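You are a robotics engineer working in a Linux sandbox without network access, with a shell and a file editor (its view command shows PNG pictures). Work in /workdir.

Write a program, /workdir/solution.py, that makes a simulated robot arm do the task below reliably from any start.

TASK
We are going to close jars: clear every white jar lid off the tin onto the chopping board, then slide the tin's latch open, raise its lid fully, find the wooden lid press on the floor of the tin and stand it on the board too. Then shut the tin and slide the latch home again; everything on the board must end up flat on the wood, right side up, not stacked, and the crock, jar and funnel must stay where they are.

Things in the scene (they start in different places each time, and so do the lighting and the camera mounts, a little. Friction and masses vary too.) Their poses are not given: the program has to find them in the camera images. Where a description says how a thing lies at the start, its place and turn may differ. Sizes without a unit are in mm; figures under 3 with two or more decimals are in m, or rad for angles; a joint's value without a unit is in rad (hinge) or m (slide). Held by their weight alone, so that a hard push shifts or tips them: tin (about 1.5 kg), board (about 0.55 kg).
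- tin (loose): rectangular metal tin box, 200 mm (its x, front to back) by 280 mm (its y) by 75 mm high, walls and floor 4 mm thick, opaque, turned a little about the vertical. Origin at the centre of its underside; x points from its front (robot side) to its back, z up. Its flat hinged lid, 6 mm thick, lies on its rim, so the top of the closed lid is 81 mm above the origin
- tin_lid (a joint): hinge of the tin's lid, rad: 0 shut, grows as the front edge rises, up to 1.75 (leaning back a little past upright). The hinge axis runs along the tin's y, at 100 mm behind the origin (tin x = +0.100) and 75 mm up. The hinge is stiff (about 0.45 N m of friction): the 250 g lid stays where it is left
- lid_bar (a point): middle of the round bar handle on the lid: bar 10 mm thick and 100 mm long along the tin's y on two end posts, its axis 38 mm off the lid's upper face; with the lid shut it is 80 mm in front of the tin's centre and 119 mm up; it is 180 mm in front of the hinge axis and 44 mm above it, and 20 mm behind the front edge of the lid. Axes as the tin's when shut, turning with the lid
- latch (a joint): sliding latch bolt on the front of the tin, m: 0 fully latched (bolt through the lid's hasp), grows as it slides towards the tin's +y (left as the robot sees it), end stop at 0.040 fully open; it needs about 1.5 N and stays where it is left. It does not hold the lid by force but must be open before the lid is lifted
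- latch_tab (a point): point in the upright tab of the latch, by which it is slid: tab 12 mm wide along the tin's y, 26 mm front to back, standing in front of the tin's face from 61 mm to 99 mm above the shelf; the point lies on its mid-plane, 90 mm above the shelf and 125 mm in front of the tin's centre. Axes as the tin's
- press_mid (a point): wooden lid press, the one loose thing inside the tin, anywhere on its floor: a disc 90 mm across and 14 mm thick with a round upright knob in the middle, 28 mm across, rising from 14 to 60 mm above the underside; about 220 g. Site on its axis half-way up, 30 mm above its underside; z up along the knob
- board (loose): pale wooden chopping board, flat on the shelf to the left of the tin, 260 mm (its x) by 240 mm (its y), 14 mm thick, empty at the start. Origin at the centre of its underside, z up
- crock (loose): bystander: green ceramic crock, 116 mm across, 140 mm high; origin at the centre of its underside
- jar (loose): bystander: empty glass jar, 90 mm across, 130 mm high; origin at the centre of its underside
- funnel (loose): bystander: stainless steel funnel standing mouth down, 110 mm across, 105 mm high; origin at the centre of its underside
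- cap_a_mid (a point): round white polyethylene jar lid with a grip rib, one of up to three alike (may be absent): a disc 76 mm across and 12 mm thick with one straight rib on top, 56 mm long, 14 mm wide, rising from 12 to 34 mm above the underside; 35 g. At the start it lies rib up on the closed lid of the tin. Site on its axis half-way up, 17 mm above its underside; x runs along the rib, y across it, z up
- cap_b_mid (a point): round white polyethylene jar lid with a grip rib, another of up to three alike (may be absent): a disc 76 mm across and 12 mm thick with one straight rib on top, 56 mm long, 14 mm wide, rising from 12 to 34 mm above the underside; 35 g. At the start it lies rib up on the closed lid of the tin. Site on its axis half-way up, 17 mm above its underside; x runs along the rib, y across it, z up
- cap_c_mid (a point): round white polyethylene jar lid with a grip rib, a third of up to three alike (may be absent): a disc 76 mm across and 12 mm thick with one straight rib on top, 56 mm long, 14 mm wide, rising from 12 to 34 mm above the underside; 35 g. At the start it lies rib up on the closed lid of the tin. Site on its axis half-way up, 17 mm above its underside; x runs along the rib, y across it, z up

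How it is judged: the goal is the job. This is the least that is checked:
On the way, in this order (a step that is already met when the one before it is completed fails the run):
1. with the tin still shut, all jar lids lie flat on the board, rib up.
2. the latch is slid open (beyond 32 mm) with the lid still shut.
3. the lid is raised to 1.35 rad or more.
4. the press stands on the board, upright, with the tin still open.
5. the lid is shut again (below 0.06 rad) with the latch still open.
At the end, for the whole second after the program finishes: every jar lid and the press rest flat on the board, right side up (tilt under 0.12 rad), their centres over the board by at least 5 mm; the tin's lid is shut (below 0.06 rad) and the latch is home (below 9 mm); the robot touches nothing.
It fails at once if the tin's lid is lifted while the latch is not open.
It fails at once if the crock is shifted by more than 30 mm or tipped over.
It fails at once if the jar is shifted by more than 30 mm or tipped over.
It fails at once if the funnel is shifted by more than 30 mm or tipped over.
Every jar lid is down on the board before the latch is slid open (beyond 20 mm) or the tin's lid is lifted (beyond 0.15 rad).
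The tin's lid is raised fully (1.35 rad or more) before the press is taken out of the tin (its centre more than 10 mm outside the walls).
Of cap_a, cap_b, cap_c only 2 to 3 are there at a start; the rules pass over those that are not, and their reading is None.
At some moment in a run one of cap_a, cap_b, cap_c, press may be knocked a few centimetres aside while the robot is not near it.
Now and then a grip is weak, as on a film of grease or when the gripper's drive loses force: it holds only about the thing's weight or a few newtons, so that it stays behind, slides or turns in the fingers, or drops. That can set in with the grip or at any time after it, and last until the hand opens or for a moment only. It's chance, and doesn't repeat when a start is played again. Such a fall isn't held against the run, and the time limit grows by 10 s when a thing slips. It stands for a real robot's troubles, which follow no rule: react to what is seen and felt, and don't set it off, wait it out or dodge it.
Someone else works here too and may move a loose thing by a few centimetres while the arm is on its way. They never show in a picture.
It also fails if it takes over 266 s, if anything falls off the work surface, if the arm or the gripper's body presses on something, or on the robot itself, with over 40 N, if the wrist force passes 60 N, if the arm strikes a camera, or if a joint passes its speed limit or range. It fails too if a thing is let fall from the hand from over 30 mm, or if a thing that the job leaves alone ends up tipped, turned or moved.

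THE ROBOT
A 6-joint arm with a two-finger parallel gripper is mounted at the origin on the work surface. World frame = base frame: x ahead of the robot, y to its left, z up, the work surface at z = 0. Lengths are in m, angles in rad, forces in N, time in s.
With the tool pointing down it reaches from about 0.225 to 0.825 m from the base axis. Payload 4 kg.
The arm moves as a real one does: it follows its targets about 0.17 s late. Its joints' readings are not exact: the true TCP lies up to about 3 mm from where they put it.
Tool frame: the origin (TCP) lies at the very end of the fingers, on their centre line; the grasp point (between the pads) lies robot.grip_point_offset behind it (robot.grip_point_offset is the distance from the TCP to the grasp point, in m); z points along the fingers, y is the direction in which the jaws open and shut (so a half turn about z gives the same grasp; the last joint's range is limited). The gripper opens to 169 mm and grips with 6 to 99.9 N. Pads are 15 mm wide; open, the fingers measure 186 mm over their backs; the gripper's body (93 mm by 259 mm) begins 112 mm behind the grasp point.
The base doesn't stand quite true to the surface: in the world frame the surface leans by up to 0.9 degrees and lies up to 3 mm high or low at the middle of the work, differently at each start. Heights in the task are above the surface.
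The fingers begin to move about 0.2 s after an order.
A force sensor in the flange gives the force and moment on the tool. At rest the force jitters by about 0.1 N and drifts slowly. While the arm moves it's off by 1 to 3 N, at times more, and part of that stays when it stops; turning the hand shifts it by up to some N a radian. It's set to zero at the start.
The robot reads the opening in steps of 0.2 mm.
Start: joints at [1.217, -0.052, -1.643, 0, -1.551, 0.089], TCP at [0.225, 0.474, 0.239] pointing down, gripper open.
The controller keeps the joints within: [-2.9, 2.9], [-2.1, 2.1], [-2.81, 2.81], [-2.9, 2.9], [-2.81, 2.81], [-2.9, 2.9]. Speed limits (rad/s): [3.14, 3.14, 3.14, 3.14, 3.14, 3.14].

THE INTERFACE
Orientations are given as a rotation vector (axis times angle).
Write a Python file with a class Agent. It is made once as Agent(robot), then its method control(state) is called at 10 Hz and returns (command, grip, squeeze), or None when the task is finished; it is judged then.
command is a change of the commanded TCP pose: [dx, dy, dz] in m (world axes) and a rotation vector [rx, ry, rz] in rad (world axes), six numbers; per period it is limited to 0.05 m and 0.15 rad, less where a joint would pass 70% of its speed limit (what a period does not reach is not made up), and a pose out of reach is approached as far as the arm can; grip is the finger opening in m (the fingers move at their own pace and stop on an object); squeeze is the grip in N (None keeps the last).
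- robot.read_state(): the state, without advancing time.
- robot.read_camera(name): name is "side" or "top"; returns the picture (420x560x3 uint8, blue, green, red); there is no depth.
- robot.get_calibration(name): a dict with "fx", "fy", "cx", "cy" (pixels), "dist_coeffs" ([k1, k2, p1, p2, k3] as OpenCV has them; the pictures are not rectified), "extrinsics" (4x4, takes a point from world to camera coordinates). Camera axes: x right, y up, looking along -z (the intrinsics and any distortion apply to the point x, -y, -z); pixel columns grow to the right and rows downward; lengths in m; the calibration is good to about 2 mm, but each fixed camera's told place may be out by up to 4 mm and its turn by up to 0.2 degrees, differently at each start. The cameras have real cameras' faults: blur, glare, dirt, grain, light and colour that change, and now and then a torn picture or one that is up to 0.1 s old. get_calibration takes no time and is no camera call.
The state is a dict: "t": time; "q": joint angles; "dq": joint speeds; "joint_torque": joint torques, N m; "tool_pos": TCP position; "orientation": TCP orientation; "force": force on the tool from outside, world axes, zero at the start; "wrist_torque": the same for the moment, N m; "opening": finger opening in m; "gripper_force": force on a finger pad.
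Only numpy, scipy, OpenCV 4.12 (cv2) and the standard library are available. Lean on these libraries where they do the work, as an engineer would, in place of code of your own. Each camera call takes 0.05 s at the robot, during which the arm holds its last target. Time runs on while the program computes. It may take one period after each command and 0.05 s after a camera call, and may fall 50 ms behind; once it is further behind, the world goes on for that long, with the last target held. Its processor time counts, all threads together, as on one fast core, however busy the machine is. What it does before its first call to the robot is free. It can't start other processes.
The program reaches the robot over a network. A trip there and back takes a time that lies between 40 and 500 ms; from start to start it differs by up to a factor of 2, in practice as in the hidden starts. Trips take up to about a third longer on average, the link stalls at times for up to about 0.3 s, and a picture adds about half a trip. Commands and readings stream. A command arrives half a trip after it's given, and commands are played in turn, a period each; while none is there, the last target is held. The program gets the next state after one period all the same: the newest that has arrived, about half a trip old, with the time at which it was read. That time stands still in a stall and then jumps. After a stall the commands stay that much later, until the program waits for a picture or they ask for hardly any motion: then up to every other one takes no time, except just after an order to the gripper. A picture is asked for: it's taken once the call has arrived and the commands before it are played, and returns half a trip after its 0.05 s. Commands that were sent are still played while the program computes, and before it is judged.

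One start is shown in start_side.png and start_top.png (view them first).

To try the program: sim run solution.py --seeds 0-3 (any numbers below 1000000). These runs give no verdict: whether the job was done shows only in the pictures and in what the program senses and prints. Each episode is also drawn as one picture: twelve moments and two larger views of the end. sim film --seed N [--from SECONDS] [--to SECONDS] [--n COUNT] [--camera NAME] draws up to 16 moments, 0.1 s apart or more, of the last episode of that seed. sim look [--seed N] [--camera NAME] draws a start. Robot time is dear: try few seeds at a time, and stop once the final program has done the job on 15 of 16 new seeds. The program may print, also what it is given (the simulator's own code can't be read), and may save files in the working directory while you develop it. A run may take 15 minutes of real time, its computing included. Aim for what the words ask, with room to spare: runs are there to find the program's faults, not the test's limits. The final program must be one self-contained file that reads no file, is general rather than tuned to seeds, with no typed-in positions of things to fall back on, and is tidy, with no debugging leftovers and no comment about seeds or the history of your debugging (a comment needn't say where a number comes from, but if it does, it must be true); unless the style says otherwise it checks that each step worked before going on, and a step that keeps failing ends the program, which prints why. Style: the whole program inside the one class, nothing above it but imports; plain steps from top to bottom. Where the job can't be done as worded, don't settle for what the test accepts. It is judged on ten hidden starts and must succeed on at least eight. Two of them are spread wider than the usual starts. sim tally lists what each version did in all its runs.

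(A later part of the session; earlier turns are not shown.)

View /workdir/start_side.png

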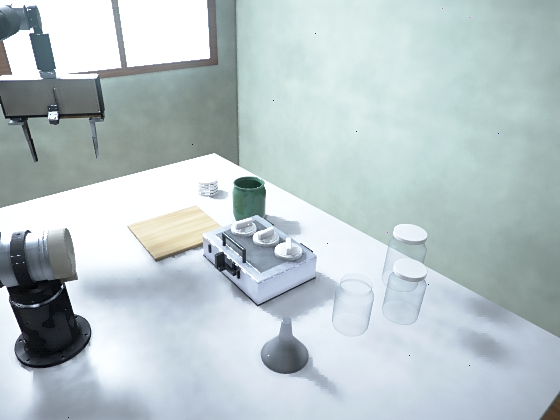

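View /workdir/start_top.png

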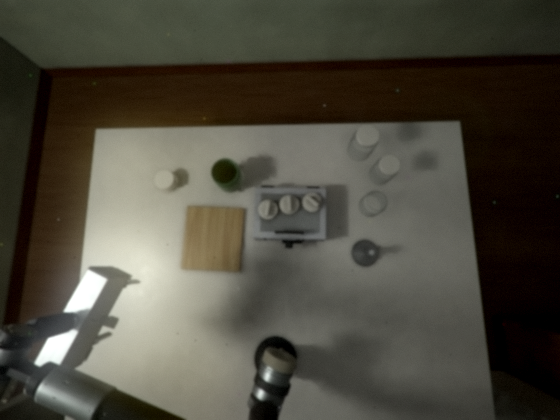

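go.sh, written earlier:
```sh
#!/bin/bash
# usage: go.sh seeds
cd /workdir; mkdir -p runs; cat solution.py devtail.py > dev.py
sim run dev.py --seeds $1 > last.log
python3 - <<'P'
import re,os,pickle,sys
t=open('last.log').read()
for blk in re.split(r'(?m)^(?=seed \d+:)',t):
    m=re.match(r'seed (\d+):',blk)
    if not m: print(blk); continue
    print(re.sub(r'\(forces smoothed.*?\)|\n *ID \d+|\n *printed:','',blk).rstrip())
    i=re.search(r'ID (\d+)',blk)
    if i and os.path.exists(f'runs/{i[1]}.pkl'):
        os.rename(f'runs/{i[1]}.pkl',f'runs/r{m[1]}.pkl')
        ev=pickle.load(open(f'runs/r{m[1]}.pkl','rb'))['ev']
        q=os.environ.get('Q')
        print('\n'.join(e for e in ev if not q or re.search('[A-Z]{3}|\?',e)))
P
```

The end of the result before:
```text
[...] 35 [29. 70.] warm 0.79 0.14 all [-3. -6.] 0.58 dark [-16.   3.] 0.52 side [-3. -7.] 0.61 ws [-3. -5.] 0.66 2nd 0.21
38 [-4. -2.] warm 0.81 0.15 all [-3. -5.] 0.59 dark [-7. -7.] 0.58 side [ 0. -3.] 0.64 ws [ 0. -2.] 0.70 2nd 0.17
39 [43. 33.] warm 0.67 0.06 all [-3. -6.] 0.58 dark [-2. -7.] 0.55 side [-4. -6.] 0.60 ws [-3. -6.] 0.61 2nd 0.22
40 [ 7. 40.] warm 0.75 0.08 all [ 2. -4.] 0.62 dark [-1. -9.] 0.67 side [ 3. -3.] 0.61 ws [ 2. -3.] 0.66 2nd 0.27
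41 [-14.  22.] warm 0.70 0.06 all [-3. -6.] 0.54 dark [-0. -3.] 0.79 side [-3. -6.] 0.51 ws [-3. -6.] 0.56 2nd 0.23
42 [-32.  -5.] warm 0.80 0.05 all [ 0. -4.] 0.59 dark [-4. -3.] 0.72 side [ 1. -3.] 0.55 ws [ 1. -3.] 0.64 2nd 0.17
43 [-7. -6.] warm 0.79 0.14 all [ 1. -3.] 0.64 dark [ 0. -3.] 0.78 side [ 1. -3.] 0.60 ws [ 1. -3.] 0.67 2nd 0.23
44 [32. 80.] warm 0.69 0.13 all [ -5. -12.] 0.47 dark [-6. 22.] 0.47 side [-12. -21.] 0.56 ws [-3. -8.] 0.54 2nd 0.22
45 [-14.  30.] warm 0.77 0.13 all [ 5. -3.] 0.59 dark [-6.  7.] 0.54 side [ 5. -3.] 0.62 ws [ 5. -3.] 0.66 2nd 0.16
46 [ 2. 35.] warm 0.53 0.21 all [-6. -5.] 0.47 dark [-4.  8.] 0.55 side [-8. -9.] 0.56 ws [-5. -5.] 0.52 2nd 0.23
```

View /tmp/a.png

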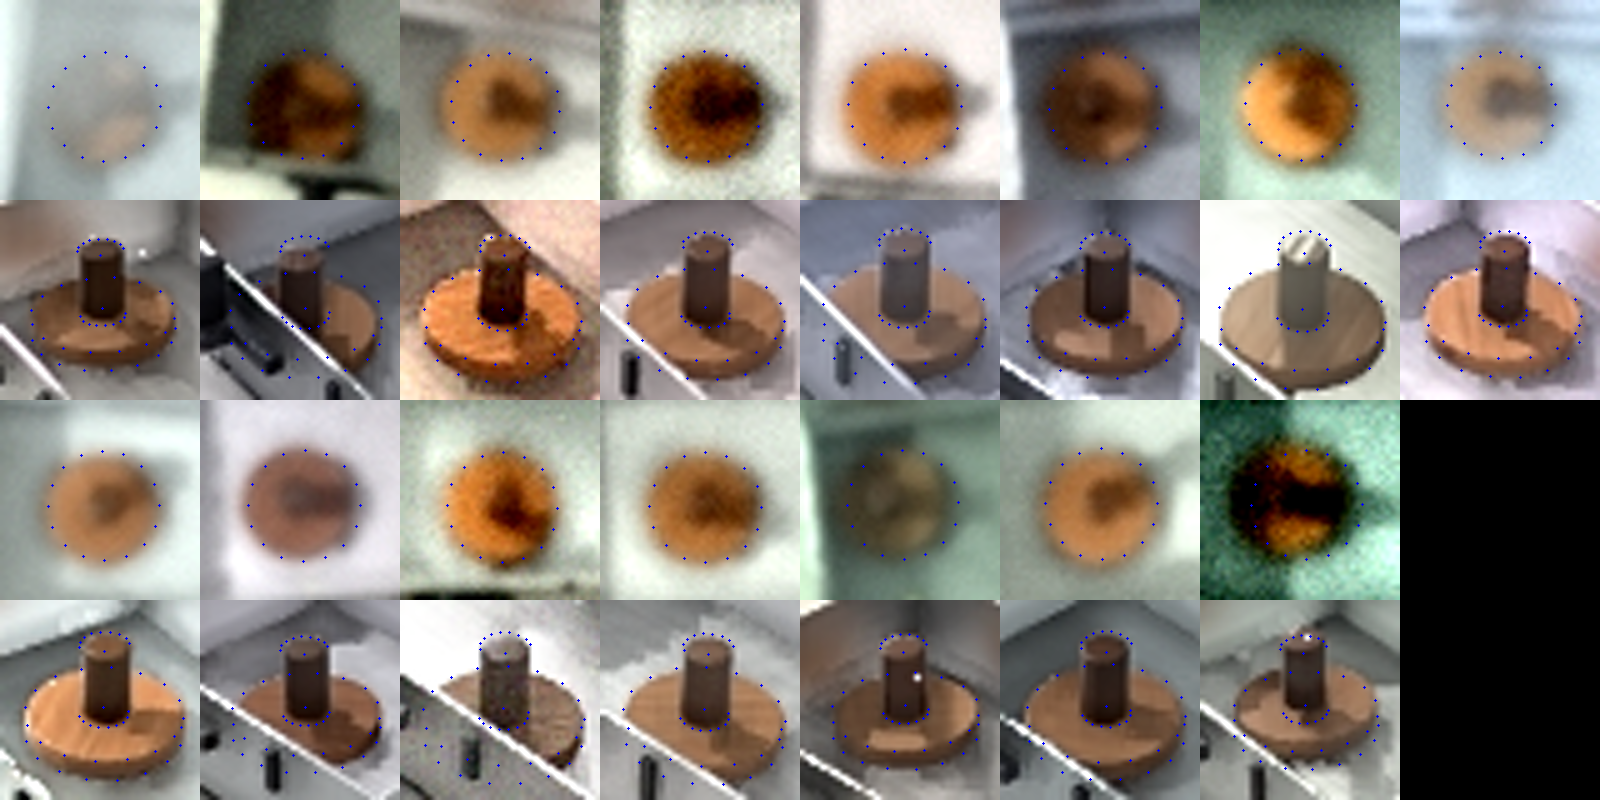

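```bash
cd /workdir && cat -n solution.py | sed -n 1,360p
```

```bash
cd /workdir && cat -n solution.py | sed -n 360,760p
```

```bash
cd /workdir && cat devtail.py go.sh rep.py sumr.py ev.py show.py t8.py; ls; sim tally
```

```text
     1	from types import SimpleNamespace
     2	
     3	import cv2
     4	import numpy as np
     5	from scipy.spatial.transform import Rotation
     6	
     7	
     8	class Agent:
     9	    """Clears the jar lids (caps) off the tin, takes the press out of it and shuts it again.
    10	
    11	    The job is a generator that yields one command per period. Every step looks, acts and looks
    12	    again until the pictures show it done. Things are found by matching line models of them to both
    13	    cameras. A pose is (x, y, yaw, z, slope along x, slope along y) of a thing's underside, with z
    14	    counted from the work surface.
    15	    """
    16	
    17	    PERIOD = 0.1
    18	    TRIES = 5
    19	    PARK = np.array([0.26, 0.15, 0.20])     # the arm hides nothing from either camera here
    20	    UP = np.array([0.0, 0.0, 1.0])
    21	
    22	    TIN_HALF, TIN_TOP, TIN_FLOOR = np.array([0.100, 0.140]), 0.081, 0.004
    23	    BOARD_HALF, BOARD_TOP = np.array([0.130, 0.120]), 0.014
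    24	    HINGE = np.array([0.100, 0.0, 0.075])
    25	    BAR = np.array([-0.080, 0.0, 0.119])
    26	    LID_RAISED, LATCH_OPEN = 1.73, 0.040
    27	    # Places on the board in the order of use: those far from the tin first, the last for the press.
    28	    SLOTS = np.array([[0.056, 0.052], [-0.056, 0.052], [0.056, -0.052], [-0.056, -0.052]])
    29	
    30	    # width: of the rib or knob; hold: fingertips above the underside; lean: forward tilt of the hand,
    31	    # which keeps its body off the raised lid; carry: underside above the surface on the way.
    32	    CAP = dict(name="cap", radius=0.038, height=0.034, width=0.014, opening=0.042, hold=0.018,
    33	               squeeze=20, lean=0.0, carry=0.135)
    34	    PRESS = dict(name="press", radius=0.045, height=0.060, width=0.028, opening=0.076, hold=0.026,
    35	                 squeeze=35, lean=0.25, carry=0.115)
    36	
    37	    def __init__(self, robot):
    38	        self.robot = robot
    39	        self.build_models()
    40	        self.steps = self.job()
    41	        self.state = self.pos = self.rot = None
    42	        self.grip, self.squeeze = 0.046, 20
    43	        self.views = {}
    44	        self.background = {}                # the last views with nothing lying beside the tin and the board
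    45	        self.side_shifts = []               # (place, how far the side camera sees it off the top camera)
    46	        self.bias = np.zeros(3)             # from what the cameras see to where the hand finds it
    47	        self.tin = self.board = None
    48	        self.lid = self.latch = 0.0
    49	        self.items = []
    50	        self.just_alarmed = False
    51	
    52	    def control(self, state):
    53	        self.state = state
    54	        try:
    55	            return next(self.steps), self.grip, self.squeeze
    56	        except StopIteration:
    57	            print("Done.")
    58	        except RuntimeError as reason:
    59	            print(f"Stopped: {reason}.")
    60	        return None
    61	
    62	    # ------------------------------------------------------------------ the job
    63	
    64	    def job(self):
    65	        yield from self.survey()
    66	        yield from self.bring_to_board(self.items)
    67	        if len(self.items) < 3:
    68	            self.items += self.find_caps(1)
    69	            yield from self.bring_to_board(self.items)
    70	        yield from self.set_latch(self.LATCH_OPEN)
    71	        yield from self.set_lid(self.LID_RAISED)
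    72	        press = yield from self.find_press()
    73	        yield from self.bring_to_board([press])
    74	        yield from self.set_lid(0.0)
    75	        yield from self.set_latch(0.0)
    76	        yield from self.bring_to_board(self.items)
    77	
    78	    def survey(self):
    79	        """Find the tin, the board and the caps."""
    80	        yield from self.park()
    81	        for _ in range(self.TRIES):
    82	            self.take_pictures("top", "side")
    83	            if self.find_tin_and_board():
    84	                self.items = self.find_caps(3)
    85	                if len(self.items) >= 2:
    86	                    self.background = self.views
    87	                    return
    88	            yield from self.wait(5)
    89	        raise RuntimeError("the tin, the board and at least two jar lids could not be made out")
    90	
    91	    def bring_to_board(self, items):
    92	        """Move these things until each is seen lying well on the board."""
    93	        for _ in range(self.TRIES + 2 * len(items)):
    94	            todo = [item for item in items if not self.lies_well(item)]
    95	            if not todo:
    96	                return
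    97	            item = max(todo, key=lambda item: item.pose[1])
    98	            if item.seen and (yield from self.pick(item)):
    99	                yield from self.put_down(item)
   100	            yield from self.look()
   101	        if not all(self.lies_well(item) for item in items):
   102	            raise RuntimeError(f"a {item.name} could not be {'put on the board' if item.seen else 'found'}")
   103	
   104	    def set_latch(self, goal):
   105	        """Slide the latch until it is seen at this end; having felt the end stop, a rougher sight will do."""
   106	        for _ in range(self.TRIES):
   107	            felt = yield from self.push_latch(goal)
   108	            yield from self.look()
   109	            short = goal - self.latch if goal else self.latch
   110	            if short < (0.009 if felt else 0.004):
   111	                return
   112	        raise RuntimeError(f"the latch stays at {self.latch * 1000:.0f} mm, not {goal * 1000:.0f} mm")
   113	
   114	    def set_lid(self, goal):
   115	        """Swing the lid until it is seen at this angle; having felt it land, a rougher sight will do."""
   116	        for _ in range(self.TRIES):
   117	            if goal and self.lid < 0.15 and self.latch < self.LATCH_OPEN - 0.010:
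   118	                yield from self.set_latch(self.LATCH_OPEN)
   119	            landed = yield from self.swing_lid(goal)
   120	            yield from self.look()
   121	            if self.lid > goal - 0.12 if goal else self.lid < (0.075 if landed else 0.025):
   122	                return
   123	        raise RuntimeError(f"the lid stays at {self.lid:.2f} rad, not {goal:.2f} rad")
   124	
   125	    def find_press(self):
   126	        press = SimpleNamespace(**self.PRESS, seen=True)
   127	        for _ in range(self.TRIES):
   128	            press.pose, score = self.best_items(press, self.places_at_tin())[0]
   129	            if score > 0.30:
   130	                self.items.append(press)
   131	                return press
   132	            yield from self.look()
   133	        raise RuntimeError("the press could not be made out in the tin")
   134	
   135	    def lies_well(self, item):
   136	        """Seen on the board, well in from its edges, and not on or under another thing."""
   137	        return (item.seen and self.inside(self.board, self.BOARD_HALF - 0.025, item.pose)
   138	                and self.room(item, item.pose) > -0.004)
   139	
   140	    def room(self, item, places):
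   141	        """The gap to the nearest other thing if the item stood at these places."""
   142	        gaps = [np.linalg.norm(places[..., :2] - other.pose[:2], axis=-1) - item.radius - other.radius
   143	                for other in self.items if other is not item]
   144	        return np.min(gaps, axis=0)
   145	
   146	    def free_slot(self, item):
   147	        """The item's slot on the board, or the nearest place with room if that is taken."""
   148	        placed = sum(self.lies_well(other) for other in self.items if other is not item)
   149	        slot = self.SLOTS[-1 if item.name == "press" else min(placed, 2)]
   150	        offsets = self.grid(np.zeros(6), (0.076, 0.068, 0), (0.004, 0.004, 1))[:, :3]
   151	        places = self.to_world(self.board, offsets)
   152	        merit = 5 * np.minimum(self.room(item, places), 0.020) - np.linalg.norm(offsets[:, :2] - slot, axis=1)
   153	        return np.r_[places[merit.argmax(), :2], self.board[2], self.BOARD_TOP, 0, 0]
   154	
   155	    # ------------------------------------------------------------------ handling
   156	
   157	    def pick(self, item):
   158	        """Grip a cap by its rib or the press by its knob. True if it is in the hand."""
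   159	        yaw = item.pose[2] if item.name == "cap" else self.tin[2]
   160	        rot = self.hand((yaw + np.pi / 2) % np.pi - np.pi / 2, item.lean, self.tin[2])
   161	        back = -rot.apply(self.UP)
   162	        rib = item.height - item.hold
   163	        grasp = self.reach(item.pose, [0, 0, item.hold + rib / 2]) - back * rib / 2
   164	        opening = item.opening
   165	        if item.pose[3] == self.TIN_FLOOR:  # keep the outer finger off the side wall
   166	            opening = 0.054
   167	            y = self.to_local(self.tin, item.pose)[1]
   168	            grasp += (np.clip(y, -0.085, 0.085) - y) * np.array([-np.sin(yaw), np.cos(yaw), 0])
   169	
   170	        self.grip, self.squeeze = opening, item.squeeze
   171	        height = item.carry + item.hold
   172	        if item.pose[3] in (self.TIN_TOP, self.TIN_FLOOR):
   173	            yield from self.travel(grasp + back * (rib + 0.050), rot, height)
   174	            if (yield from self.disturbed(item)):
   175	                return False
   176	            yield from self.move(grasp + back * (rib + 0.012), speed=0.10)
   177	        else:                               # anything may be in the way of a stray thing: feel all the way down
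   178	            yield from self.travel(grasp + back * (height - grasp[2]), rot, height)
   179	        touch = yield from self.feel(grasp, 0.020)
   180	        if touch is not None:
   181	            if touch[2] > grasp[2] + 0.009:
   182	                return False
   183	            yield from self.move(touch + back * 0.004)
   184	        if not (yield from self.close_on(item.width)):
   185	            yield from self.open_to(max(opening, self.state["opening"] + 0.010))
   186	            return False
   187	        return True
   188	
   189	    def put_down(self, item):
   190	        """Carry the held thing to the board and lower it until it touches."""
   191	        rot = self.hand(self.board[2], item.lean, self.board[2])
   192	        for _ in range(2):
   193	            rest = self.reach(self.free_slot(item), [0, 0, item.hold])
   194	            yield from self.travel(rest + self.UP * 0.045, rot, item.carry + item.hold, stop=self.empty)
   195	            if self.empty() or not (yield from self.disturbed(item, held=True)):
   196	                break
   197	            yield from self.look(held=item)
   198	        if not self.empty():
   199	            yield from self.move(rest + self.UP * 0.028, speed=0.10)
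   200	            yield from self.feel(rest - self.UP * 0.012, 0.020, creep=0.020, holding=True, stop=self.empty)
   201	        item.pose[:2] = (self.state["tool_pos"] - self.bias)[:2]
   202	        yield from self.open_to(item.opening)
   203	
   204	    def push_latch(self, goal):
   205	        """Straddle the tab and push it with one finger to its end stop. True if that was felt."""
   206	        way = 1 if goal else -1
   207	        gap = 0.016
   208	
   209	        def tab(travel, rise=0.0):
   210	            return self.reach(self.tin, [-0.127, travel, 0.084 + rise])
   211	
   212	        self.grip, self.squeeze = 0.012 + 2 * gap, 20
   213	        yield from self.travel(tab(self.latch, 0.060), self.hand(self.tin[2]), 0.160)
   214	        if (yield from self.disturbed()):
   215	            return False
   216	        yield from self.move(tab(self.latch, 0.027), speed=0.10)
   217	        if (yield from self.feel(tab(self.latch), 0.020)) is not None:
   218	            return False
   219	
   220	        # The tin slides under little more than the latch needs, so the end stop shows
   221	        # only as a small rise of the pad's force over what the sliding took.
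   222	        places, forces = [], []
   223	
   224	        def at_end():
   225	            if self.state["gripper_force"] < 0.2:
   226	                return False
   227	            places.append(self.state["tool_pos"])
   228	            forces.append(self.state["gripper_force"])
   229	            slid = np.linalg.norm(places[-1] - places[0])
   230	            return slid > self.LATCH_OPEN or (slid > 0.006 and forces[-1] > 1.3 * np.median(forces) + 0.05)
   231	
   232	        end = tab(goal + way * (gap + 0.010))
   233	        touch = yield from self.feel(end, 0.016, creep=0.020, pad_limit=5.0, stop=at_end)
   234	        yield from self.move(self.pos + (tab(0) - tab(way * gap)), speed=0.05)
   235	        return touch is not None
   236	
   237	    def swing_lid(self, goal):
   238	        """Grip the bar lightly, so that it can turn between the pads, and lead it along its arc.
   239	        True if the lid was felt to land on the rim."""
   240	        start = 0.0 if goal and self.lid < 0.12 else self.lid
   241	        landed = False
   242	        if (yield from self.straddle_bar(start)):
   243	            rest_force = yield from self.weigh()
   244	            if (yield from self.close_on(0.010)):
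   245	                if goal:
   246	                    yield from self.raise_lid(start, rest_force)
   247	                else:
   248	                    landed = yield from self.lower_lid(start, rest_force)
   249	            yield from self.settle()
   250	            yield from self.open_to(0.027)
   251	        yield from self.move(self.pos - self.rot.apply(self.UP) * 0.085, speed=0.12)
   252	        return landed
   253	
   254	    def straddle_bar(self, angle):
   255	        rot = self.hand(self.tin[2] + np.pi / 2, 0.12, self.tin[2])     # the lean eases the reach
   256	        down, ahead = rot.apply(self.UP), rot.apply([0.0, 1.0, 0.0])
   257	        self.grip, self.squeeze = (0.027 if angle else 0.040), 6
   258	        hover = self.bar_at(angle) - down * 0.060
   259	        yield from self.travel(hover, rot, hover[2])
   260	        if (yield from self.disturbed()):
   261	            return False
   262	        yield from self.move(self.bar_at(angle) - down * 0.030, speed=0.10)
   263	        grasp = self.bar_at(angle) + down * 0.020
   264	        if (yield from self.feel(grasp, 0.022)) is not None:
   265	            return False
   266	        if not angle:                       # touch the bar first, so that gripping it does not drag the tin
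   267	            touch = yield from self.feel(grasp + ahead * 0.027, 0.012, creep=0.022)
   268	            if touch is not None:
   269	                self.bias[:2] += ((touch - grasp) @ ahead - (self.state["opening"] - 0.010) / 2) * ahead[:2]
   270	            yield from self.move(self.bar_at(angle) + down * 0.020, speed=0.05)
   271	        return True
   272	
   273	    def raise_lid(self, angle, rest_force):
   274	        """A level push on the bar would slide the tin rather than turn the stiff hinge. So pull the bar
   275	        upwards until it is nearly over the hinge and bear down on it from there, and look between the
   276	        legs whether the tin has slid all the same, leaving the lid behind."""
   277	        def path(angle):                    # the bar rolls down the pads as it rises
   278	            return self.bar_at(angle) + self.UP * np.interp(angle, [0, 0.1, 1.05], [0, 0.002, 0.006])
   279	
   280	        def regulate(wanted):
   281	            force = (self.state["force"] - rest_force)[2]
   282	            miss = force - np.clip(force, wanted - 1.5, wanted + 1.5)
   283	            return self.UP * np.clip(0.002 * miss, -0.008, 0.008) * self.PERIOD
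   284	
   285	        for end, wanted in ((1.05, -6.5), (1.22, -6.5), (1.42, 6.5), (self.LID_RAISED, 6.5)):
   286	            if end <= angle:
   287	                continue
   288	            for _ in range(20 if angle > 0.45 else 0):
   289	                if self.empty() or not regulate(wanted).any():
   290	                    break
   291	                yield self.command(self.pos + regulate(wanted))
   292	            offset = self.pos - path(angle)
   293	            for now in angle + (end - angle) * self.ease((end - angle) / 0.25):
   294	                if self.empty() or np.linalg.norm(self.state["force"] - rest_force) > 25:
   295	                    return
   296	                if now > 0.45:
   297	                    offset += regulate(wanted)
   298	                yield self.command(path(now) + offset)
   299	            if end < self.LID_RAISED:
   300	                self.take_pictures("side", count=2)
   301	                before, (self.tin, _) = self.tin, self.search(self.body_model, self.tin, 0.072, 0.08)
   302	                slid = self.to_local(before, self.tin)[0]
   303	                if slid > 0.028:
   304	                    return
   305	                angle = end - slid / (self.on_lid(self.BAR, end) - self.HINGE)[2]
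   306	                yield np.zeros(6)
   307	
   308	    def lower_lid(self, angle, rest_force):
   309	        end = min(angle, 0.10)
   310	        for now in angle + (end - angle) * self.ease((angle - end) / 0.30):
   311	            if self.empty() or np.linalg.norm(self.state["force"] - rest_force) > 25:
   312	                return False
   313	            yield self.command(self.bar_at(now) + self.rot.apply(self.UP) * 0.020)
   314	        beyond = self.pos + self.bar_at(-0.14) - self.bar_at(end)
   315	        touch = yield from self.feel(beyond, 0.015, creep=0.033, holding=True, limit=4.0, stop=self.empty)
   316	        return touch is not None and not self.empty()
   317	
   318	    def bar_at(self, angle):
   319	        return self.reach(self.tin, self.on_lid(self.BAR, angle))
   320	
   321	    # ------------------------------------------------------------------ moving
   322	
   323	    def reach(self, pose, point):
   324	        """Where the hand has to go for a point of a thing."""
   325	        return self.to_world(pose, np.array(point)) + self.bias
   326	
   327	    @staticmethod
   328	    def hand(yaw, lean=0.0, towards=0.0):
   329	        """Pointing down with the jaws across yaw, then tilted to point a little towards a heading."""
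   330	        tilt = Rotation.from_rotvec(lean * np.array([np.sin(towards), -np.cos(towards), 0]))
   331	        return tilt * Rotation.from_euler("xz", [np.pi, yaw])
   332	
   333	    def command(self, pos, rot=None):
   334	        rot = self.rot if rot is None else rot
   335	        change = np.r_[pos - self.pos, (rot * self.rot.inv()).as_rotvec()]
   336	        self.pos, self.rot = pos, rot
   337	        return change
   338	
   339	    def ease(self, seconds):
   340	        """Fractions of a way, one per period, starting and ending gently."""
   341	        u = np.linspace(0, 1, int(seconds / self.PERIOD) + 4)[1:]
   342	        return u * u * (3 - 2 * u)
   343	
   344	    def wait(self, periods):
   345	        for _ in range(periods):
   346	            yield np.zeros(6)
   347	
   348	    def settle(self):
   349	        """Wait for the arm to catch up with its target."""
   350	        for waited in range(20):
   351	            yield np.zeros(6)
   352	            near = np.linalg.norm(self.state["tool_pos"] - self.pos) < 0.003
   353	            if abs(self.state["dq"]).max() < 0.03 and (near or waited > 8):
   354	                return
   355	
   356	    def move(self, pos, rot=None, speed=0.25, stop=lambda: False):
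   357	        start_pos, start_rot = self.pos, self.rot
   358	        turn = np.zeros(3) if rot is None else (rot * start_rot.inv()).as_rotvec()
   359	        for u in self.ease(max(np.linalg.norm(pos - start_pos) / speed, np.linalg.norm(turn) / 0.8)):
   360	            if stop():
```

```text
   360	            if stop():
   361	                return
   362	            yield self.command(start_pos + (pos - start_pos) * u, Rotation.from_rotvec(turn * u) * start_rot)
   363	
   364	    def travel(self, pos, rot, height, stop=lambda: False):
   365	        """Up to the given height at least, across, and down."""
   366	        height = max(height, pos[2])
   367	        if self.pos[2] < height - 0.005:
   368	            yield from self.move(np.r_[self.pos[:2], height], speed=0.16, stop=stop)
   369	        yield from self.move(np.r_[pos[:2], height], rot, stop=stop)
   370	        if pos[2] < height - 0.005:
   371	            yield from self.move(pos, speed=0.18, stop=stop)
   372	
   373	    def park(self, lean=0.0):
   374	        """Withdraw out of the cameras' way and take the target from the arm's readings anew."""
   375	        if self.pos is not None:
   376	            height = max(self.PARK[2], self.pos[2])
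   377	        else:
   378	            self.pos, self.rot = self.state["tool_pos"], Rotation.from_rotvec(self.state["orientation"])
   379	            height = self.pos[2]
   380	        yield from self.travel(np.r_[self.PARK[:2], height], self.hand(0.0, lean), height)
   381	        yield from self.settle()
   382	
   383	    def weigh(self):
   384	        """The wrist force at rest; the sensor drifts, so every touch is measured from a fresh one."""
   385	        yield from self.settle()
   386	        forces = [self.state["force"]]
   387	        for _ in range(2):
   388	            yield np.zeros(6)
   389	            forces.append(self.state["force"])
   390	        return np.mean(forces, axis=0)
   391	
   392	    def feel(self, goal, speed, creep=0.0, holding=False, limit=3.0, pad_limit=0.2, stop=lambda: False):
   393	        """Move slowly to a goal, slower still within creep of it. On a touch, give way and return its place."""
   394	        rest_force = yield from self.weigh()
   395	        way = (goal - self.pos) / np.linalg.norm(goal - self.pos)
   396	        arriving = 0
   397	        while arriving < 12:
   398	            force = self.state["force"] - rest_force
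   399	            if (-force @ way > limit or np.linalg.norm(force) > 3 * limit or stop()
   400	                    or (not holding and self.state["gripper_force"] > pad_limit)):
   401	                touch = self.state["tool_pos"]
   402	                yield self.command(self.pos + way * ((touch - self.pos) @ way))
   403	                return touch
   404	            left = (goal - self.pos) @ way
   405	            step = min(left, (speed if left > creep else 0.006) * self.PERIOD)
   406	            if left < 1e-6:
   407	                arriving += 4 if (goal - self.state["tool_pos"]) @ way < 0.002 else 1
   408	            yield self.command(self.pos + way * step)
   409	        return None
   410	
   411	    def empty(self):
   412	        """The gripping fingers have shut on nothing."""
   413	        return self.state["opening"] < 0.005
   414	
   415	    def fingers_stopped(self):
   416	        openings = [self.state["opening"]]
   417	        while len(openings) < 8 or (np.ptp(openings[-3:]) > 0.0005 and len(openings) < 25):
   418	            yield np.zeros(6)
   419	            openings.append(self.state["opening"])
   420	
   421	    def close_on(self, width):
   422	        """Grip. True if the fingers stop at this width."""
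   423	        self.grip = 0.0
   424	        yield from self.fingers_stopped()
   425	        return -0.002 < self.state["opening"] - width < 0.005
   426	
   427	    def open_to(self, opening):
   428	        self.grip = opening
   429	        yield from self.fingers_stopped()
   430	
   431	    # ------------------------------------------------------------------ seeing
   432	
   433	    def look(self, held=None):
   434	        """Park, and find everything again near where it was."""
   435	        yield from self.park(held.lean if held else 0.0)
   436	        self.pos, self.rot = self.state["tool_pos"], Rotation.from_rotvec(self.state["orientation"])
   437	        self.take_pictures("top", "side")
   438	        self.tin, _ = self.search(self.body_model, self.tin, 0.10, 0.24)
   439	        self.lid = self.measure_lid()
   440	        self.tin, _ = self.search(self.tin_model(), self.tin, 0.012, 0.04)
   441	        self.lid = self.measure_lid()
   442	        self.latch = self.measure_latch()
   443	        self.board, _ = self.search(self.board_model, self.board, 0.06, 0.24)
   444	        self.track_items(held)
   445	        yield np.zeros(6)
   446	
   447	    def disturbed(self, item=None, held=False):
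   448	        """A last glance from the side, where the hand hides little: has anything below it been moved?"""
   449	        if self.just_alarmed:               # both cameras have had a proper look since
   450	            self.just_alarmed = False
   451	            return False
   452	        yield from self.settle()
   453	        self.take_pictures("side", count=2)
   454	        if held:
   455	            items = [other for other in self.items if other is not item and self.lies_well(other)]
   456	            things = [(self.board_model, self.board, 0.16)]
   457	        else:
   458	            items = [item] if item else []
   459	            things = [(self.tin_model(), self.tin, 0.16)]
   460	        for model, pose, turn in things + [(self.item_model(other), other.pose, 0.5) for other in items]:
   461	            found, best = self.search(model, pose, 0.048, turn)
   462	            _, there = self.search(model, pose, 0.002, 0.02)
   463	            if np.linalg.norm(found[:2] - pose[:2]) > 0.008 and best > there + 0.10:
   464	                self.just_alarmed = True
   465	        yield np.zeros(6)
   466	        return self.just_alarmed
   467	
   468	    def find_tin_and_board(self):
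   469	        """Search the arm's reach from the top, then tie the side camera to the top one at both things."""
   470	        self.side_shifts, shifts = [], []
   471	
   472	        def find(model, centre, span):
   473	            top, side = ([part for part in model if part.camera == name] for name in ("top", "side"))
   474	            poses = self.grid(centre, span, (0.008, 0.008, 0.08))
   475	            pose, score = self.search(top, poses[self.match(top, poses).argmax()], 0.008, 0.08)
   476	            from_side, _ = self.search(side, pose, 0.024, 0.04)
   477	            shifts.append((pose[:2], (from_side - pose)[:2]))
   478	            return pose, score
   479	
   480	        self.tin, tin_score = find(self.tin_model(), np.array([0.55, 0, 0, 0, 0, 0]), (0.22, 0.40, 0.48))
   481	        left = self.tin + [0, 0.40, 0, 0, 0, 0]
   482	        self.board, board_score = find(self.board_model, left, (0.22, 0.20, 0.56))
   483	        self.side_shifts = shifts
   484	        self.latch = self.measure_latch()
   485	        return min(tin_score, board_score) > 0.2
   486	
   487	    def find_caps(self, most):
   488	        """The caps on the shut lid."""
   489	        matches = self.best_items(SimpleNamespace(**self.CAP), self.places_at_tin())[:most]
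   490	        return [SimpleNamespace(**self.CAP, pose=pose, seen=True) for pose, score in matches if score > 0.34]
   491	
   492	    def track_items(self, held=None):
   493	        """Find the caps and the press again: at the tin or on the board, else beside where they were last."""
   494	        on_board = self.places_on(self.board, self.BOARD_HALF, self.BOARD_TOP)
   495	        missing = []
   496	        for name in ("cap", "press"):
   497	            items = [item for item in self.items if item.name == name and item is not held]
   498	            if items:
   499	                at_tin = self.places_at_tin() if name == "cap" or self.lid > 0.3 else on_board[:0]
   500	                matches = self.best_items(items[0], np.vstack([at_tin, on_board]))
   501	                for pose in [pose for pose, score in matches[:len(items)] if score > 0.32]:
   502	                    item = min(items, key=lambda item: np.linalg.norm(item.pose[:2] - pose[:2]))
   503	                    item.pose, item.seen = pose, True
   504	                    items = [other for other in items if other is not item]
   505	                missing += items
   506	        for item in missing:
   507	            pose, score = self.find_stray(item)
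   508	            item.seen = score > 0.20
   509	            if item.seen:
   510	                item.pose = pose
   511	        if not missing:
   512	            self.background = self.views
   513	
   514	    def find_stray(self, item):
   515	        """White on white is faint: spot the thing with its shadow among the edges that the background
   516	        does not have, then tell it from the shadow."""
   517	        news = {camera: dict(view, **{plane: view[plane] - self.background[camera][plane]
   518	                                      for plane in ("bright", "warm")}) for camera, view in self.views.items()}
   519	        model = self.stray_cap_model if item.name == "cap" else self.press_model
   520	        places = self.places_beside(item)
   521	        matches = [(pose, min(score, self.match(model, pose[None])[0]))
   522	                   for pose, score in self.best_items(item, places, model, news)]
   523	        spot, score = max(matches, key=lambda match: match[1])
   524	        near = places[np.linalg.norm(places[:, :2] - spot[:2], axis=1) < 0.030]
   525	        poses = np.vstack([near + [0, 0, turn, 0, 0, 0] for turn in spot[2] + np.arange(-0.4, 0.41, 0.1)])
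   526	        return poses[self.match(self.item_model(item), poses).argmax()], score
   527	
   528	    def best_items(self, item, places, model=None, views=None):
   529	        """The likeliest (pose, score) matches of a cap or the press among these places, best first."""
   530	        model = model or self.item_model(item)
   531	        scores = self.match([part for part in model if part.round], places, views)
   532	        matches = []
   533	        for _ in range(10):
   534	            place = places[scores.argmax()]
   535	            matches.append(self.search(model, place, 0.004, np.pi / 2 if item.name == "cap" else 0, views))
   536	            scores[np.linalg.norm(places[:, :2] - place[:2], axis=1) < 0.05] = -1
   537	        return sorted(matches, key=lambda match: -match[1])
   538	
   539	    def places_on(self, pose, half_size, height):
   540	        places = self.grid(np.r_[pose[:2], 0, height, 0, 0], (0.18, 0.18, 0), (0.004, 0.004, 1))
   541	        return places[self.inside(pose, half_size, places)]
   542	
   543	    def places_at_tin(self):
   544	        return self.places_on(self.tin, self.TIN_HALF, self.TIN_TOP if self.lid < 0.3 else self.TIN_FLOOR)
   545	
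   546	    def places_beside(self, item):
   547	        """Free places around the item's last one: on the work surface, or leaning on the board's edge."""
   548	        places = self.grid(np.r_[item.pose[:2], 0, 0, 0, 0], (0.20, 0.20, 0), (0.004, 0.004, 1))
   549	        places = places[~self.inside(self.board, self.BOARD_HALF + 0.001, places)
   550	                        & ~self.inside(self.tin, self.TIN_HALF + item.radius - 0.010, places)
   551	                        & (self.room(item, places) > -0.020)]
   552	        on_edge = np.clip(self.to_local(self.board, places), -self.BOARD_HALF, self.BOARD_HALF)
   553	        inward = self.to_world(self.board, np.c_[on_edge, places[:, 3]])[:, :2] - places[:, :2]
   554	        off = np.linalg.norm(inward, axis=1, keepdims=True)
   555	        slope = np.where(off < item.radius, self.BOARD_TOP / (item.radius + off), 0)
   556	        places[:, 3:] = np.c_[slope * item.radius, slope * inward / off]
   557	        return places
   558	
   559	    def measure_lid(self):
   560	        angles = np.arange(-0.03, 1.76, 0.01)
   561	        scores = []
   562	        for angle in angles:
   563	            bar, outline = (self.match(self.turned(model, angle), self.tin[None])[0]
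   564	                            for model in (self.bar_model, self.outline_model))
   565	            scores.append(bar + outline * np.interp(angle, [0.15, 0.45], [0, 1]))   # else it matches the rim
   566	        return max(0.0, angles[np.argmax(scores)])
   567	
   568	    def measure_latch(self):
   569	        travels = np.arange(-0.010, 0.051, 0.001)
   570	        poses = np.tile(self.tin, (len(travels), 1))
   571	        poses[:, :2] = self.to_world(self.tin, np.outer(travels, [0, 1, 0]))[:, :2]
   572	        return travels[self.match(self.tab_model, poses).argmax()]
   573	
   574	    def take_pictures(self, *cameras, count=3):
   575	        """Keep, per camera, the projection and the directions of the edges in brightness and in warmth."""
   576	        self.views = {}
   577	        for camera in cameras:
   578	            c = self.robot.get_calibration(camera)
   579	            lens = np.array([[c["fx"], 0, c["cx"]], [0, c["fy"], c["cy"]], [0, 0, 1]])
   580	            picture = np.median([self.robot.read_camera(camera) for _ in range(count)], axis=0)
   581	            blue, green, red = cv2.split(cv2.undistort(np.float32(picture), lens, c["dist_coeffs"]) + 12)
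   582	            self.views[camera] = dict(projection=np.float32(lens @ np.diag([1, -1, -1]) @ c["extrinsics"][:3]),
   583	                                      bright=self.edges(np.log(blue + green), 0.7),
   584	                                      warm=self.edges(np.log(red / blue), 1.0))
   585	
   586	    @staticmethod
   587	    def edges(plane, blur):
   588	        """The gradient, its length levelled off so that faint and harsh edges count about alike."""
   589	        plane = cv2.GaussianBlur(plane, (0, 0), blur)
   590	        dx, dy = cv2.Sobel(plane, -1, 1, 0, scale=0.25), cv2.Sobel(plane, -1, 0, 1, scale=0.25)
   591	        length = cv2.magnitude(dx, dy) + 0.06
   592	        return cv2.merge([dx / length, dy / length])
   593	
   594	    def search(self, model, pose, shift, turn, views=None):
   595	        """The best pose within a shift and a turn of this one, and its score, from coarse to fine."""
   596	        span = np.array([shift, shift, turn])
   597	        step = np.array([0.004, 0.004, max(0.04, turn / 6 if turn < 1 else 0.1)])
   598	        for _ in range(4):
   599	            poses = self.grid(pose, span, step)
   600	            scores = self.match(model, poses, views)
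   601	            pose, span, step = poses[scores.argmax()], np.minimum(span, step), step / 2
   602	        return pose, scores.max()
   603	
   604	    def match(self, model, poses, views=None):
   605	        """How well the pictures' edges run along a model's strokes at each pose: 1 at best, about 0 by chance."""
   606	        if len(poses) > 4000:
   607	            batches = np.array_split(poses, len(poses) // 2000)
   608	            return np.concatenate([self.match(model, batch, views) for batch in batches])
   609	        views = views or self.views
   610	        parts = [part for part in model if part.camera in views]
   611	        total = 0
   612	        for part in parts:
   613	            view, seen_at = views[part.camera], poses.astype(np.float32)
   614	            if part.camera == "side" and self.side_shifts:
   615	                places, shifts = np.array(self.side_shifts).swapaxes(0, 1)
   616	                seen_at[:, :2] += shifts[np.linalg.norm(poses[:, None, :2] - places, axis=2).argmin(axis=1)]
   617	            a, b = (cv2.perspectiveTransform(self.to_world(seen_at[:, None], ends), view["projection"])
   618	                    for ends in part.ends)
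   619	            along = (b - a) / np.linalg.norm(b - a, axis=2, keepdims=True)
   620	            across = along[..., ::-1] * np.float32([1, -1])
   621	            a, b = a + across * part.offset, b + across * part.offset
   622	            edges = [cv2.remap(view[part.plane], a + (b - a) * u, None, cv2.INTER_LINEAR) for u in (0.17, 0.5, 0.83)]
   623	            rise = np.einsum("ijk,ijk->ij", sum(edges), across) / 3
   624	            stray = sum(abs(np.einsum("ijk,ijk->ij", edge, along)) for edge in edges) / 3
   625	            total += (np.where(part.signed, rise, abs(rise)) - stray / 2) @ part.weights
   626	        return total / sum(part.weights.sum() for part in parts)
   627	
   628	    @staticmethod
   629	    def grid(pose, span, step):
   630	        axes = [np.arange(-round(s / d), round(s / d) + 1) * d for s, d in zip(span, step)]
   631	        return pose + np.stack(np.meshgrid(*axes, 0, 0, 0, indexing="ij"), axis=-1).reshape(-1, 6)
   632	
   633	    @staticmethod
   634	    def to_world(pose, points):
   635	        (x, y, yaw, z, slope_x, slope_y), (px, py, pz) = np.moveaxis(pose, -1, 0), np.moveaxis(points, -1, 0)
   636	        dx, dy = np.cos(yaw) * px - np.sin(yaw) * py, np.sin(yaw) * px + np.cos(yaw) * py
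   637	        return np.stack([x + dx - slope_x * pz, y + dy - slope_y * pz, z + pz + slope_x * dx + slope_y * dy], axis=-1)
   638	
   639	    @staticmethod
   640	    def to_local(pose, places):
   641	        cos, sin = np.cos(pose[2]), np.sin(pose[2])
   642	        return (places[..., :2] - pose[:2]) @ np.array([[cos, -sin], [sin, cos]])
   643	
   644	    def inside(self, pose, half_size, places):
   645	        return (abs(self.to_local(pose, places)) < half_size).all(axis=-1)
   646	
   647	    def on_lid(self, points, angle):
   648	        """Points of the shut lid, in the tin's frame, once it is raised."""
   649	        return (points - self.HINGE) @ cv2.Rodrigues(np.array([0.0, angle, 0.0]))[0].T + self.HINGE
   650	
   651	    # ------------------------------------------------------------------ what things look like
   652	
   653	    def turned(self, model, angle):
   654	        return [SimpleNamespace(**{**vars(part), "ends": np.float32(self.on_lid(part.ends, angle))}) for part in model]
   655	
   656	    def tin_model(self):
   657	        lid = self.outline_model + (self.bar_model + self.markings_model if self.lid < 0.6 else [])
   658	        return self.body_model + self.turned(lid, self.lid)
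   659	
   660	    def item_model(self, item):
   661	        return self.cap_model if item.name == "cap" else self.press_model
   662	
   663	    def build_models(self):
   664	        """Line models in mm. An edge may be of either sign, a step rises to its left, a line is dark."""
   665	        def strokes(corners, signed, offset):
   666	            found = []
   667	            for a, b in zip(corners, corners[1:]):
   668	                cuts = np.linspace(a, b, max(1, round(np.linalg.norm(np.subtract(b, a)) / 40)) + 1)
   669	                found += [(*p, *q, signed, offset) for p, q in zip(cuts, cuts[1:])]
   670	            return found
   671	
   672	        def edge(*corners):
   673	            return strokes(corners, False, 0)
   674	
   675	        def step(*corners):
   676	            return strokes(corners, True, 0)
   677	
   678	        def line(a, b, half_width=1.5):     # in pixels
   679	            return strokes((a, b), True, half_width) + strokes((b, a), True, half_width)
   680	
   681	        def arc(radius, z, start=0.0, end=2 * np.pi):
   682	            angles = np.linspace(start, end, round(abs(end - start) / 0.4) + 1)
   683	            return [(radius * np.cos(angle), radius * np.sin(angle), z) for angle in angles]
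   684	
   685	        def part(camera, weight, rows, plane="bright", round=True):
   686	            rows = np.float32(rows)
   687	            return SimpleNamespace(camera=camera, plane=plane, round=round, signed=rows[:, 6] > 0,
   688	                                   ends=np.stack([rows[:, :3], rows[:, 3:6]]) / 1000, offset=rows[:, 7:],
   689	                                   weights=np.full(len(rows), weight / len(rows), np.float32))
   690	
   691	        self.body_model = [
   692	            part("top", 0.6, edge((100, 140, 76), (-100, 140, 76), (-100, -139, 76), (100, -139, 76))),
   693	            part("side", 1.0, line((-100, -141, 2), (100, -141, 2), 1.2) + line((-101, -140, 3), (-101, -40, 3), 1.2)
   694	                 + line((-101, 140, 4), (-101, 90, 4), 1.2)
   695	                 + line((-103, 91, 45), (-103, 91, 66)) + line((-103, -58, 45), (-103, -58, 66))),
   696	            part("side", 0.4, edge((100, -140, 8), (100, -140, 72)) + edge((-100, 139, 8), (-100, 139, 72))
   697	                 + edge((-100, 140, 76), (-100, -140, 76), (100, -140, 76)))]
   698	        outline = edge((100, 140, 79), (-100, 140, 79), (-100, -140, 79), (100, -140, 79))
   699	        self.outline_model = [part("top", 0.5, outline), part("side", 0.5, outline)]
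   700	        self.bar_model = [
   701	            part("top", 0.5, line((-80, -50, 119), (-80, 50, 119))),
   702	            part("side", 0.7, line((-80, -48, 117), (-80, 48, 117)) + line((-80, -50, 112), (-80, -50, 85))
   703	                 + line((-80, 49, 112), (-80, 49, 85)))]
   704	        self.markings_model = [
   705	            part("top", 0.4, line((103, -110, 78), (103, -65, 78)) + line((103, 65, 78), (103, 110, 78))),
   706	            part("top", 0.5, edge((-75, 114, 81), (-5, 114, 81)) + edge((-75, -114, 81), (-5, -114, 81))
   707	                 + edge((-84, 53, 119), (-76, 53, 119)) + edge((-84, -53, 119), (-76, -53, 119)))]
   708	        self.tab_model = [
   709	            part("top", 1.0, line((-135, 3, 70), (-119, 3, 70), 3.2)),
   710	            part("side", 0.3, step((-138, -2, 62), (-138, -2, 96)))]
   711	
   712	        board = [(130, 120, 14), (-130, 120, 14), (-130, -120, 14), (130, -120, 14), (130, 120, 14)]
   713	        far_edges = [(130, 0, 14), (130, 120, 14), (-130, 120, 14)]
   714	        near_edges = [(-130, 120, 3), (-130, -120, 3), (0, -120, 3)]
   715	        self.board_model = [part("top", 1.0, step(*board), "warm"),
   716	                            part("side", 0.4, step(*far_edges) + step(*near_edges), "warm"),
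   717	                            part("side", 0.6, step(*far_edges[::-1]) + step(*near_edges[::-1]))]
   718	
   719	        far, near = (-0.5, 2.6), (2.7, 5.7)
   720	        rib_top = sum((edge((-24, y, 23), (0, y, 23), (24, y, 23)) for y in (-12, -6, 0, 6, 12)), [])
   721	        rib_side = sum((edge((-26, y, z), (26, y, z)) for y in (-7, 7) for z in (12, 33)), [])
   722	        rib_ends = sum((edge((x, -7, 14), (x, -7, 33), (x, 7, 33), (x, 7, 14)) for x in (-28, 28)), [])
   723	        self.cap_model = [
   724	            part("top", 1.0, step(*arc(38, 10))),
   725	            part("side", 1.0, edge(*arc(38, 11)) + edge(*arc(38, 1))),
   726	            part("top", 0.5, rib_top, round=False),
   727	            part("side", 0.4, rib_side, round=False), part("side", 0.2, rib_ends, round=False)]
   728	        self.stray_cap_model = [part("top", 1.2, edge(*arc(38, 8)))] + self.cap_model[1:]
   729	        self.press_model = [
   730	            part("top", 0.4, step(*arc(45, 12)), "warm"),
   731	            part("top", 0.6, step(*arc(45, 12)[::-1])),
   732	            part("top", 0.4, step(*arc(14, 40)[::-1])),
   733	            part("side", 1.0, edge(*arc(45, 14)) + edge(*arc(45, 1, *near))),
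   734	            part("side", 0.6, step(*arc(14, 60, *far)[::-1]) + step(*arc(14, 14, *near)[::-1])),
   735	            part("side", 0.5, line((0, 0, 18), (0, 0, 56), 4.5))]
```

```text


import pickle, time, os
_Base = Agent
class Agent(_Base):
    def __init__(s, robot):
        s.log=[]; s.shots=[]; s.ev=[]; s.frames=[]; s.tag=''
        class R:
            def get_calibration(_,c): return robot.get_calibration(c)
            def read_camera(_,c):
                im=robot.read_camera(c); s.frames.append((c,im)); return im
        s.cal={c:robot.get_calibration(c) for c in('top','side')}
        super().__init__(R()); s.id=time.time_ns(); print('ID',s.id)
    def say(s,*a):
        s.ev.append(f"{s.state['t']:.1f} "+' '.join(str(x) for x in a))
    def control(s,st):
        try: out=super().control(st)
        except Exception:
            import traceback; traceback.print_exc(); s.say(traceback.format_exc()); out=None
        s.log.append(dict(st,cmd=s.pos,grip=s.grip,tag=s.tag,lid=s.lid))
        if out is None or st['t']>262 or np.linalg.norm(st['force'])>25:
            pickle.dump(dict(log=s.log,shots=s.shots,ev=s.ev,cal=s.cal),open(f'/workdir/runs/{s.id}.pkl','wb'))
        return out
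    def snap(s,kind,**k):
        import copy
        s.shots.append(dict(kind=kind,t=s.state['t'],frames=[(c,np.median([im for k,im in s.frames if k==c],0).astype(np.uint8)) for c in {k for k,_ in s.frames}],after=copy.deepcopy(dict(tin=s.tin,board=s.board,lid=s.lid,latch=s.latch,items=s.items,side_shifts=s.side_shifts)),**k)); s.frames=[]
    def keep(s):
        import copy
        return copy.deepcopy(dict(tin=s.tin,board=s.board,lid=s.lid,latch=s.latch,items=s.items,side_shifts=s.side_shifts))
    def tell(s,w):
        f=lambda p:'(%.0f %.0f %.0f %.0f)'%(p[0]*1e3,p[1]*1e3,np.degrees(p[2]),p[3]*1e3)
        s.say(w,len(s.shots)-1,'tin',f(s.tin),'board',f(s.board),'lid %.2f latch %.0f'%(s.lid,s.latch*1e3),*[i.name[0]+f(i.pose)+('' if i.seen else '?') for i in s.items])
    def survey(s):
        yield from super().survey(); s.snap('survey'); s.tell('survey')
    def look(s,held=None):
        s.tag='look'; b=s.keep(); yield from super().look(held); s.snap('look',before=b,held=[i is held for i in s.items]); s.tell('look')
    def disturbed(s,item=None,held=False):
        r=yield from super().disturbed(item,held); s.snap('glance',item=[i is item for i in s.items],held=held,result=r)
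        if r: s.say('DISTURBED',len(s.shots)-1)
        return r
    def pick(s,item):
        s.tag='pick'; r=yield from super().pick(item)
        if not r: s.say('PICK FAILED')
        return r
    def put_down(s,item):
        s.tag='put'; yield from super().put_down(item)
    def push_latch(s,g):
        s.tag='latch'; return (yield from super().push_latch(g))
    def swing_lid(s,g,*a):
        s.tag='lid'; r=yield from super().swing_lid(g,*a); s.say('  bias',(s.bias*1e3).round(1),'shift',(s.side_shifts[0][1]*1e3).round(1)); return r
    def feel(s,goal,*a,**k):
        r=yield from super().feel(goal,*a,**k)
        if r is not None: s.say('  touch',s.tag,'from goal',((r-goal)*1e3).round(1),'op %.1f'%(s.state['opening']*1e3))
        elif k.get('holding') or k.get('stop'): s.say('  NO touch',s.tag,'op %.1f'%(s.state['opening']*1e3))
        return r
    def close_on(s,w):
        r=yield from super().close_on(w); s.say('  grip %.1f %.1fN'%(s.state['opening']*1e3,s.state['gripper_force']),'' if r else 'BAD'); return r
    def open_to(s,w):
        if s.state['opening']<.006: s.say('  LOST',s.tag)
        yield from super().open_to(w)
    def search(s,m,p,sh,*a):
        r=super().search(m,p,sh,*a)
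        if sh==.072: s.frames=[]; s.say('  leg tin',((r[0]-p)[:3]*1e3).round(),'F',s.state['force'].round(1))
        return r
#!/bin/bash
# usage: go.sh seeds
cd /workdir; mkdir -p runs; cat solution.py devtail.py $X > dev.py
sim run dev.py --seeds $1 > last.log
python3 - <<'P'
import re,os,pickle,sys
t=open('last.log').read()
for blk in re.split(r'(?m)^(?=seed \d+:)',t):
    m=re.match(r'seed (\d+):',blk)
    if not m: print(blk); continue
    print(re.sub(r'\(forces smoothed.*?\)|\n *ID \d+|\n *printed:','',blk).rstrip())
    i=re.search(r'ID (\d+)',blk)
    if i and os.path.exists(f'runs/{i[1]}.pkl'):
        os.rename(f'runs/{i[1]}.pkl',f'runs/r{m[1]}.pkl')
        ev=pickle.load(open(f'runs/r{m[1]}.pkl','rb'))['ev']
        q=os.environ.get('Q')
        print('\n'.join(e for e in ev if not q or re.search(r'[A-Z]{3}|\?',e)))
P
class F:
    def __init__(s,p='solution.py'): s.p=p; s.s=open(p).read()
    def rep(s,a,b):
        assert s.s.count(a)==1,(s.s.count(a),a); s.s=s.s.replace(a,b)
    def cut(s,a,b,new):
        assert s.s.count(a)==1,(s.s.count(a),a); i=s.s.index(a); j=s.s.index(b,i); s.s=s.s[:i]+new+s.s[j:]
    def save(s): open(s.p,'w').write(s.s)
import pickle,sys,re,numpy as np
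for s in sys.argv[1:]:
    d=pickle.load(open(f'runs/r{s}.pkl','rb')); sh=[x['after'] for x in d['shots']]
    a,b=sh[0],sh[-1]
    print(s,'tin moved',((b['tin']-a['tin'])[:3]*1e3).round(),'max lid %.2f'%max(x['lid'] for x in sh),'latch',sorted({round(x['latch']*1e3) for x in sh}),'n',len(b['items']),[re.findall(r'\[.*?\]',e)[0] for e in d['ev'] if 'bias' in e][-1:],[re.findall(r'grip (\S+)',e)[0] for e in d['ev'] if 'grip' in e])
import pickle,sys
d=pickle.load(open(f'runs/r{sys.argv[1]}.pkl','rb'));a,b=(float(x) for x in (sys.argv[2:] or (0,999)))
print('==',sys.argv[1]);print('\n'.join(e for e in d['ev'] if a<=float(e.split()[0])<=b))
import pickle,sys,numpy as np
np.set_printoptions(linewidth=200,suppress=True,precision=1,floatmode='fixed')
d=pickle.load(open(f'runs/r{sys.argv[1]}.pkl','rb'));a,b=float(sys.argv[2]),float(sys.argv[3]);k=int(sys.argv[4]) if len(sys.argv)>4 else 1
for s in [s for s in d['log'] if a<=s['t']<=b][::k]:
    print(s['tag'],'%.1f'%s['t'],s['tool_pos']*1e3,(s['cmd']-s['tool_pos'])*1e3,s['force'],'%.1f %.2f lid %.2f'%(s['opening']*1e3,s['gripper_force'],s['lid']))
from crop import *
tiles=[]
for seed in [0,2,4,32,33,35,38,39,40,41,42,43,44,45,46]:
    d=pickle.load(open(f'runs/r{seed}.pkl','rb'))
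    k=[k for k,s in enumerate(d['shots']) if s['kind']=='look' and s['after']['lid']>1.55][0]
    a,s=shot(seed,k,d=d); it=solution.SimpleNamespace(**a.PRESS); M=a.press_model; pl=a.places_at_tin()
    w=a.best_items(it,pl,[M[0]]); p=w[0][0]; o=[]
    for name,m in dict(all=M,dark=M[1:2],side=M[3:],ws=[M[0]]*3+M[3:]).items():
        q,sc=a.search(m,p,.02,0); o.append('%s %s %.2f'%(name,((q-p)[:2]*1e3).round(),sc))
    b=a.best_items(it,pl,[M[0]]*3+M[3:])
    print(seed,(a.to_local(a.tin,p)*1e3).round(),'warm %.2f %.2f'%(w[0][1],w[1][1]),*o,'2nd %.2f'%b[1][1])
    tiles.append(cv2.vconcat([crop(a,c,b[0][0],h=20,z=5,model=[M[0]]+M[3:]) for c in('top','side')]))
tiles.append(tiles[0]*0)
cv2.imwrite('/tmp/a.png',cv2.vconcat([cv2.hconcat(tiles[:8]),cv2.hconcat(tiles[8:])]))
avg.py
crop.py
data
dev.py
devtail.py
ev.py
exp1.pkl
exp1.py
go.sh
last.log
lib.py
lidtail.py
lidtail2.py
looks
oddtail.py
off.py
ov.py
pics
probe.log
probe.py
rep.py
runs
show.py
solution.py
start_side.png
start_top.png
sumr.py
t.py
t2.py
t3.py
t4.py
t5.py
t6.py
t7.py
t8.py
tin1.pkl
v1.py
v2.py
v3.py
v4.py
viz.py
versions 1-1: 1 runs
version 2, probe.py: 32 runs, on seeds 0-31; peak wrist force 0 N, highest fall 0 mm, largest shift of a thing to be left alone 0 mm
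version 3, exp1.py: 1 runs, on seeds 2; peak wrist force 15 N, highest fall 0 mm, largest shift of a thing to be left alone 0 mm
version 4, dev.py: 1 runs, on seeds 4; peak wrist force 14 N, highest fall 0 mm, largest shift of a thing to be left alone 0 mm
version 5, dev.py: 4 runs, on seeds 0-3; peak wrist force 13 N, highest fall 0 mm, largest shift of a thing to be left alone 0 mm
version 6, dev.py: 4 runs, on seeds 5,8,11,26; peak wrist force 62 N, highest fall 2 mm, largest shift of a thing to be left alone 0 mm
version 7, dev.py: 4 runs, on seeds 32-35; peak wrist force 14 N, highest fall 0 mm, largest shift of a thing to be left alone 0 mm
version 8, dev.py: 4 runs, on seeds 34,36-38; peak wrist force 17 N, highest fall 0 mm, largest shift of a thing to be left alone 0 mm
version 9, dev.py: 2 runs, on seeds 34,36; peak wrist force 13 N, highest fall 34 mm, largest shift of a thing to be left alone 0 mm
version 10, dev.py: 1 runs, on seeds 34; peak wrist force 13 N, highest fall 36 mm, largest shift of a thing to be left alone 0 mm
version 11, dev.py: 1 runs, on seeds 36; peak wrist force 11 N, highest fall 35 mm, largest shift of a thing to be left alone 0 mm
version 12, dev.py: 2 runs, on seeds 3,36; peak wrist force 13 N, highest fall 38 mm, largest shift of a thing to be left alone 0 mm
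version 13, dev.py: 8 runs, on seeds 39-46; peak wrist force 42 N, highest fall 2 mm, largest shift of a thing to be left alone 0 mm
The program as it stands hasn't run.
```

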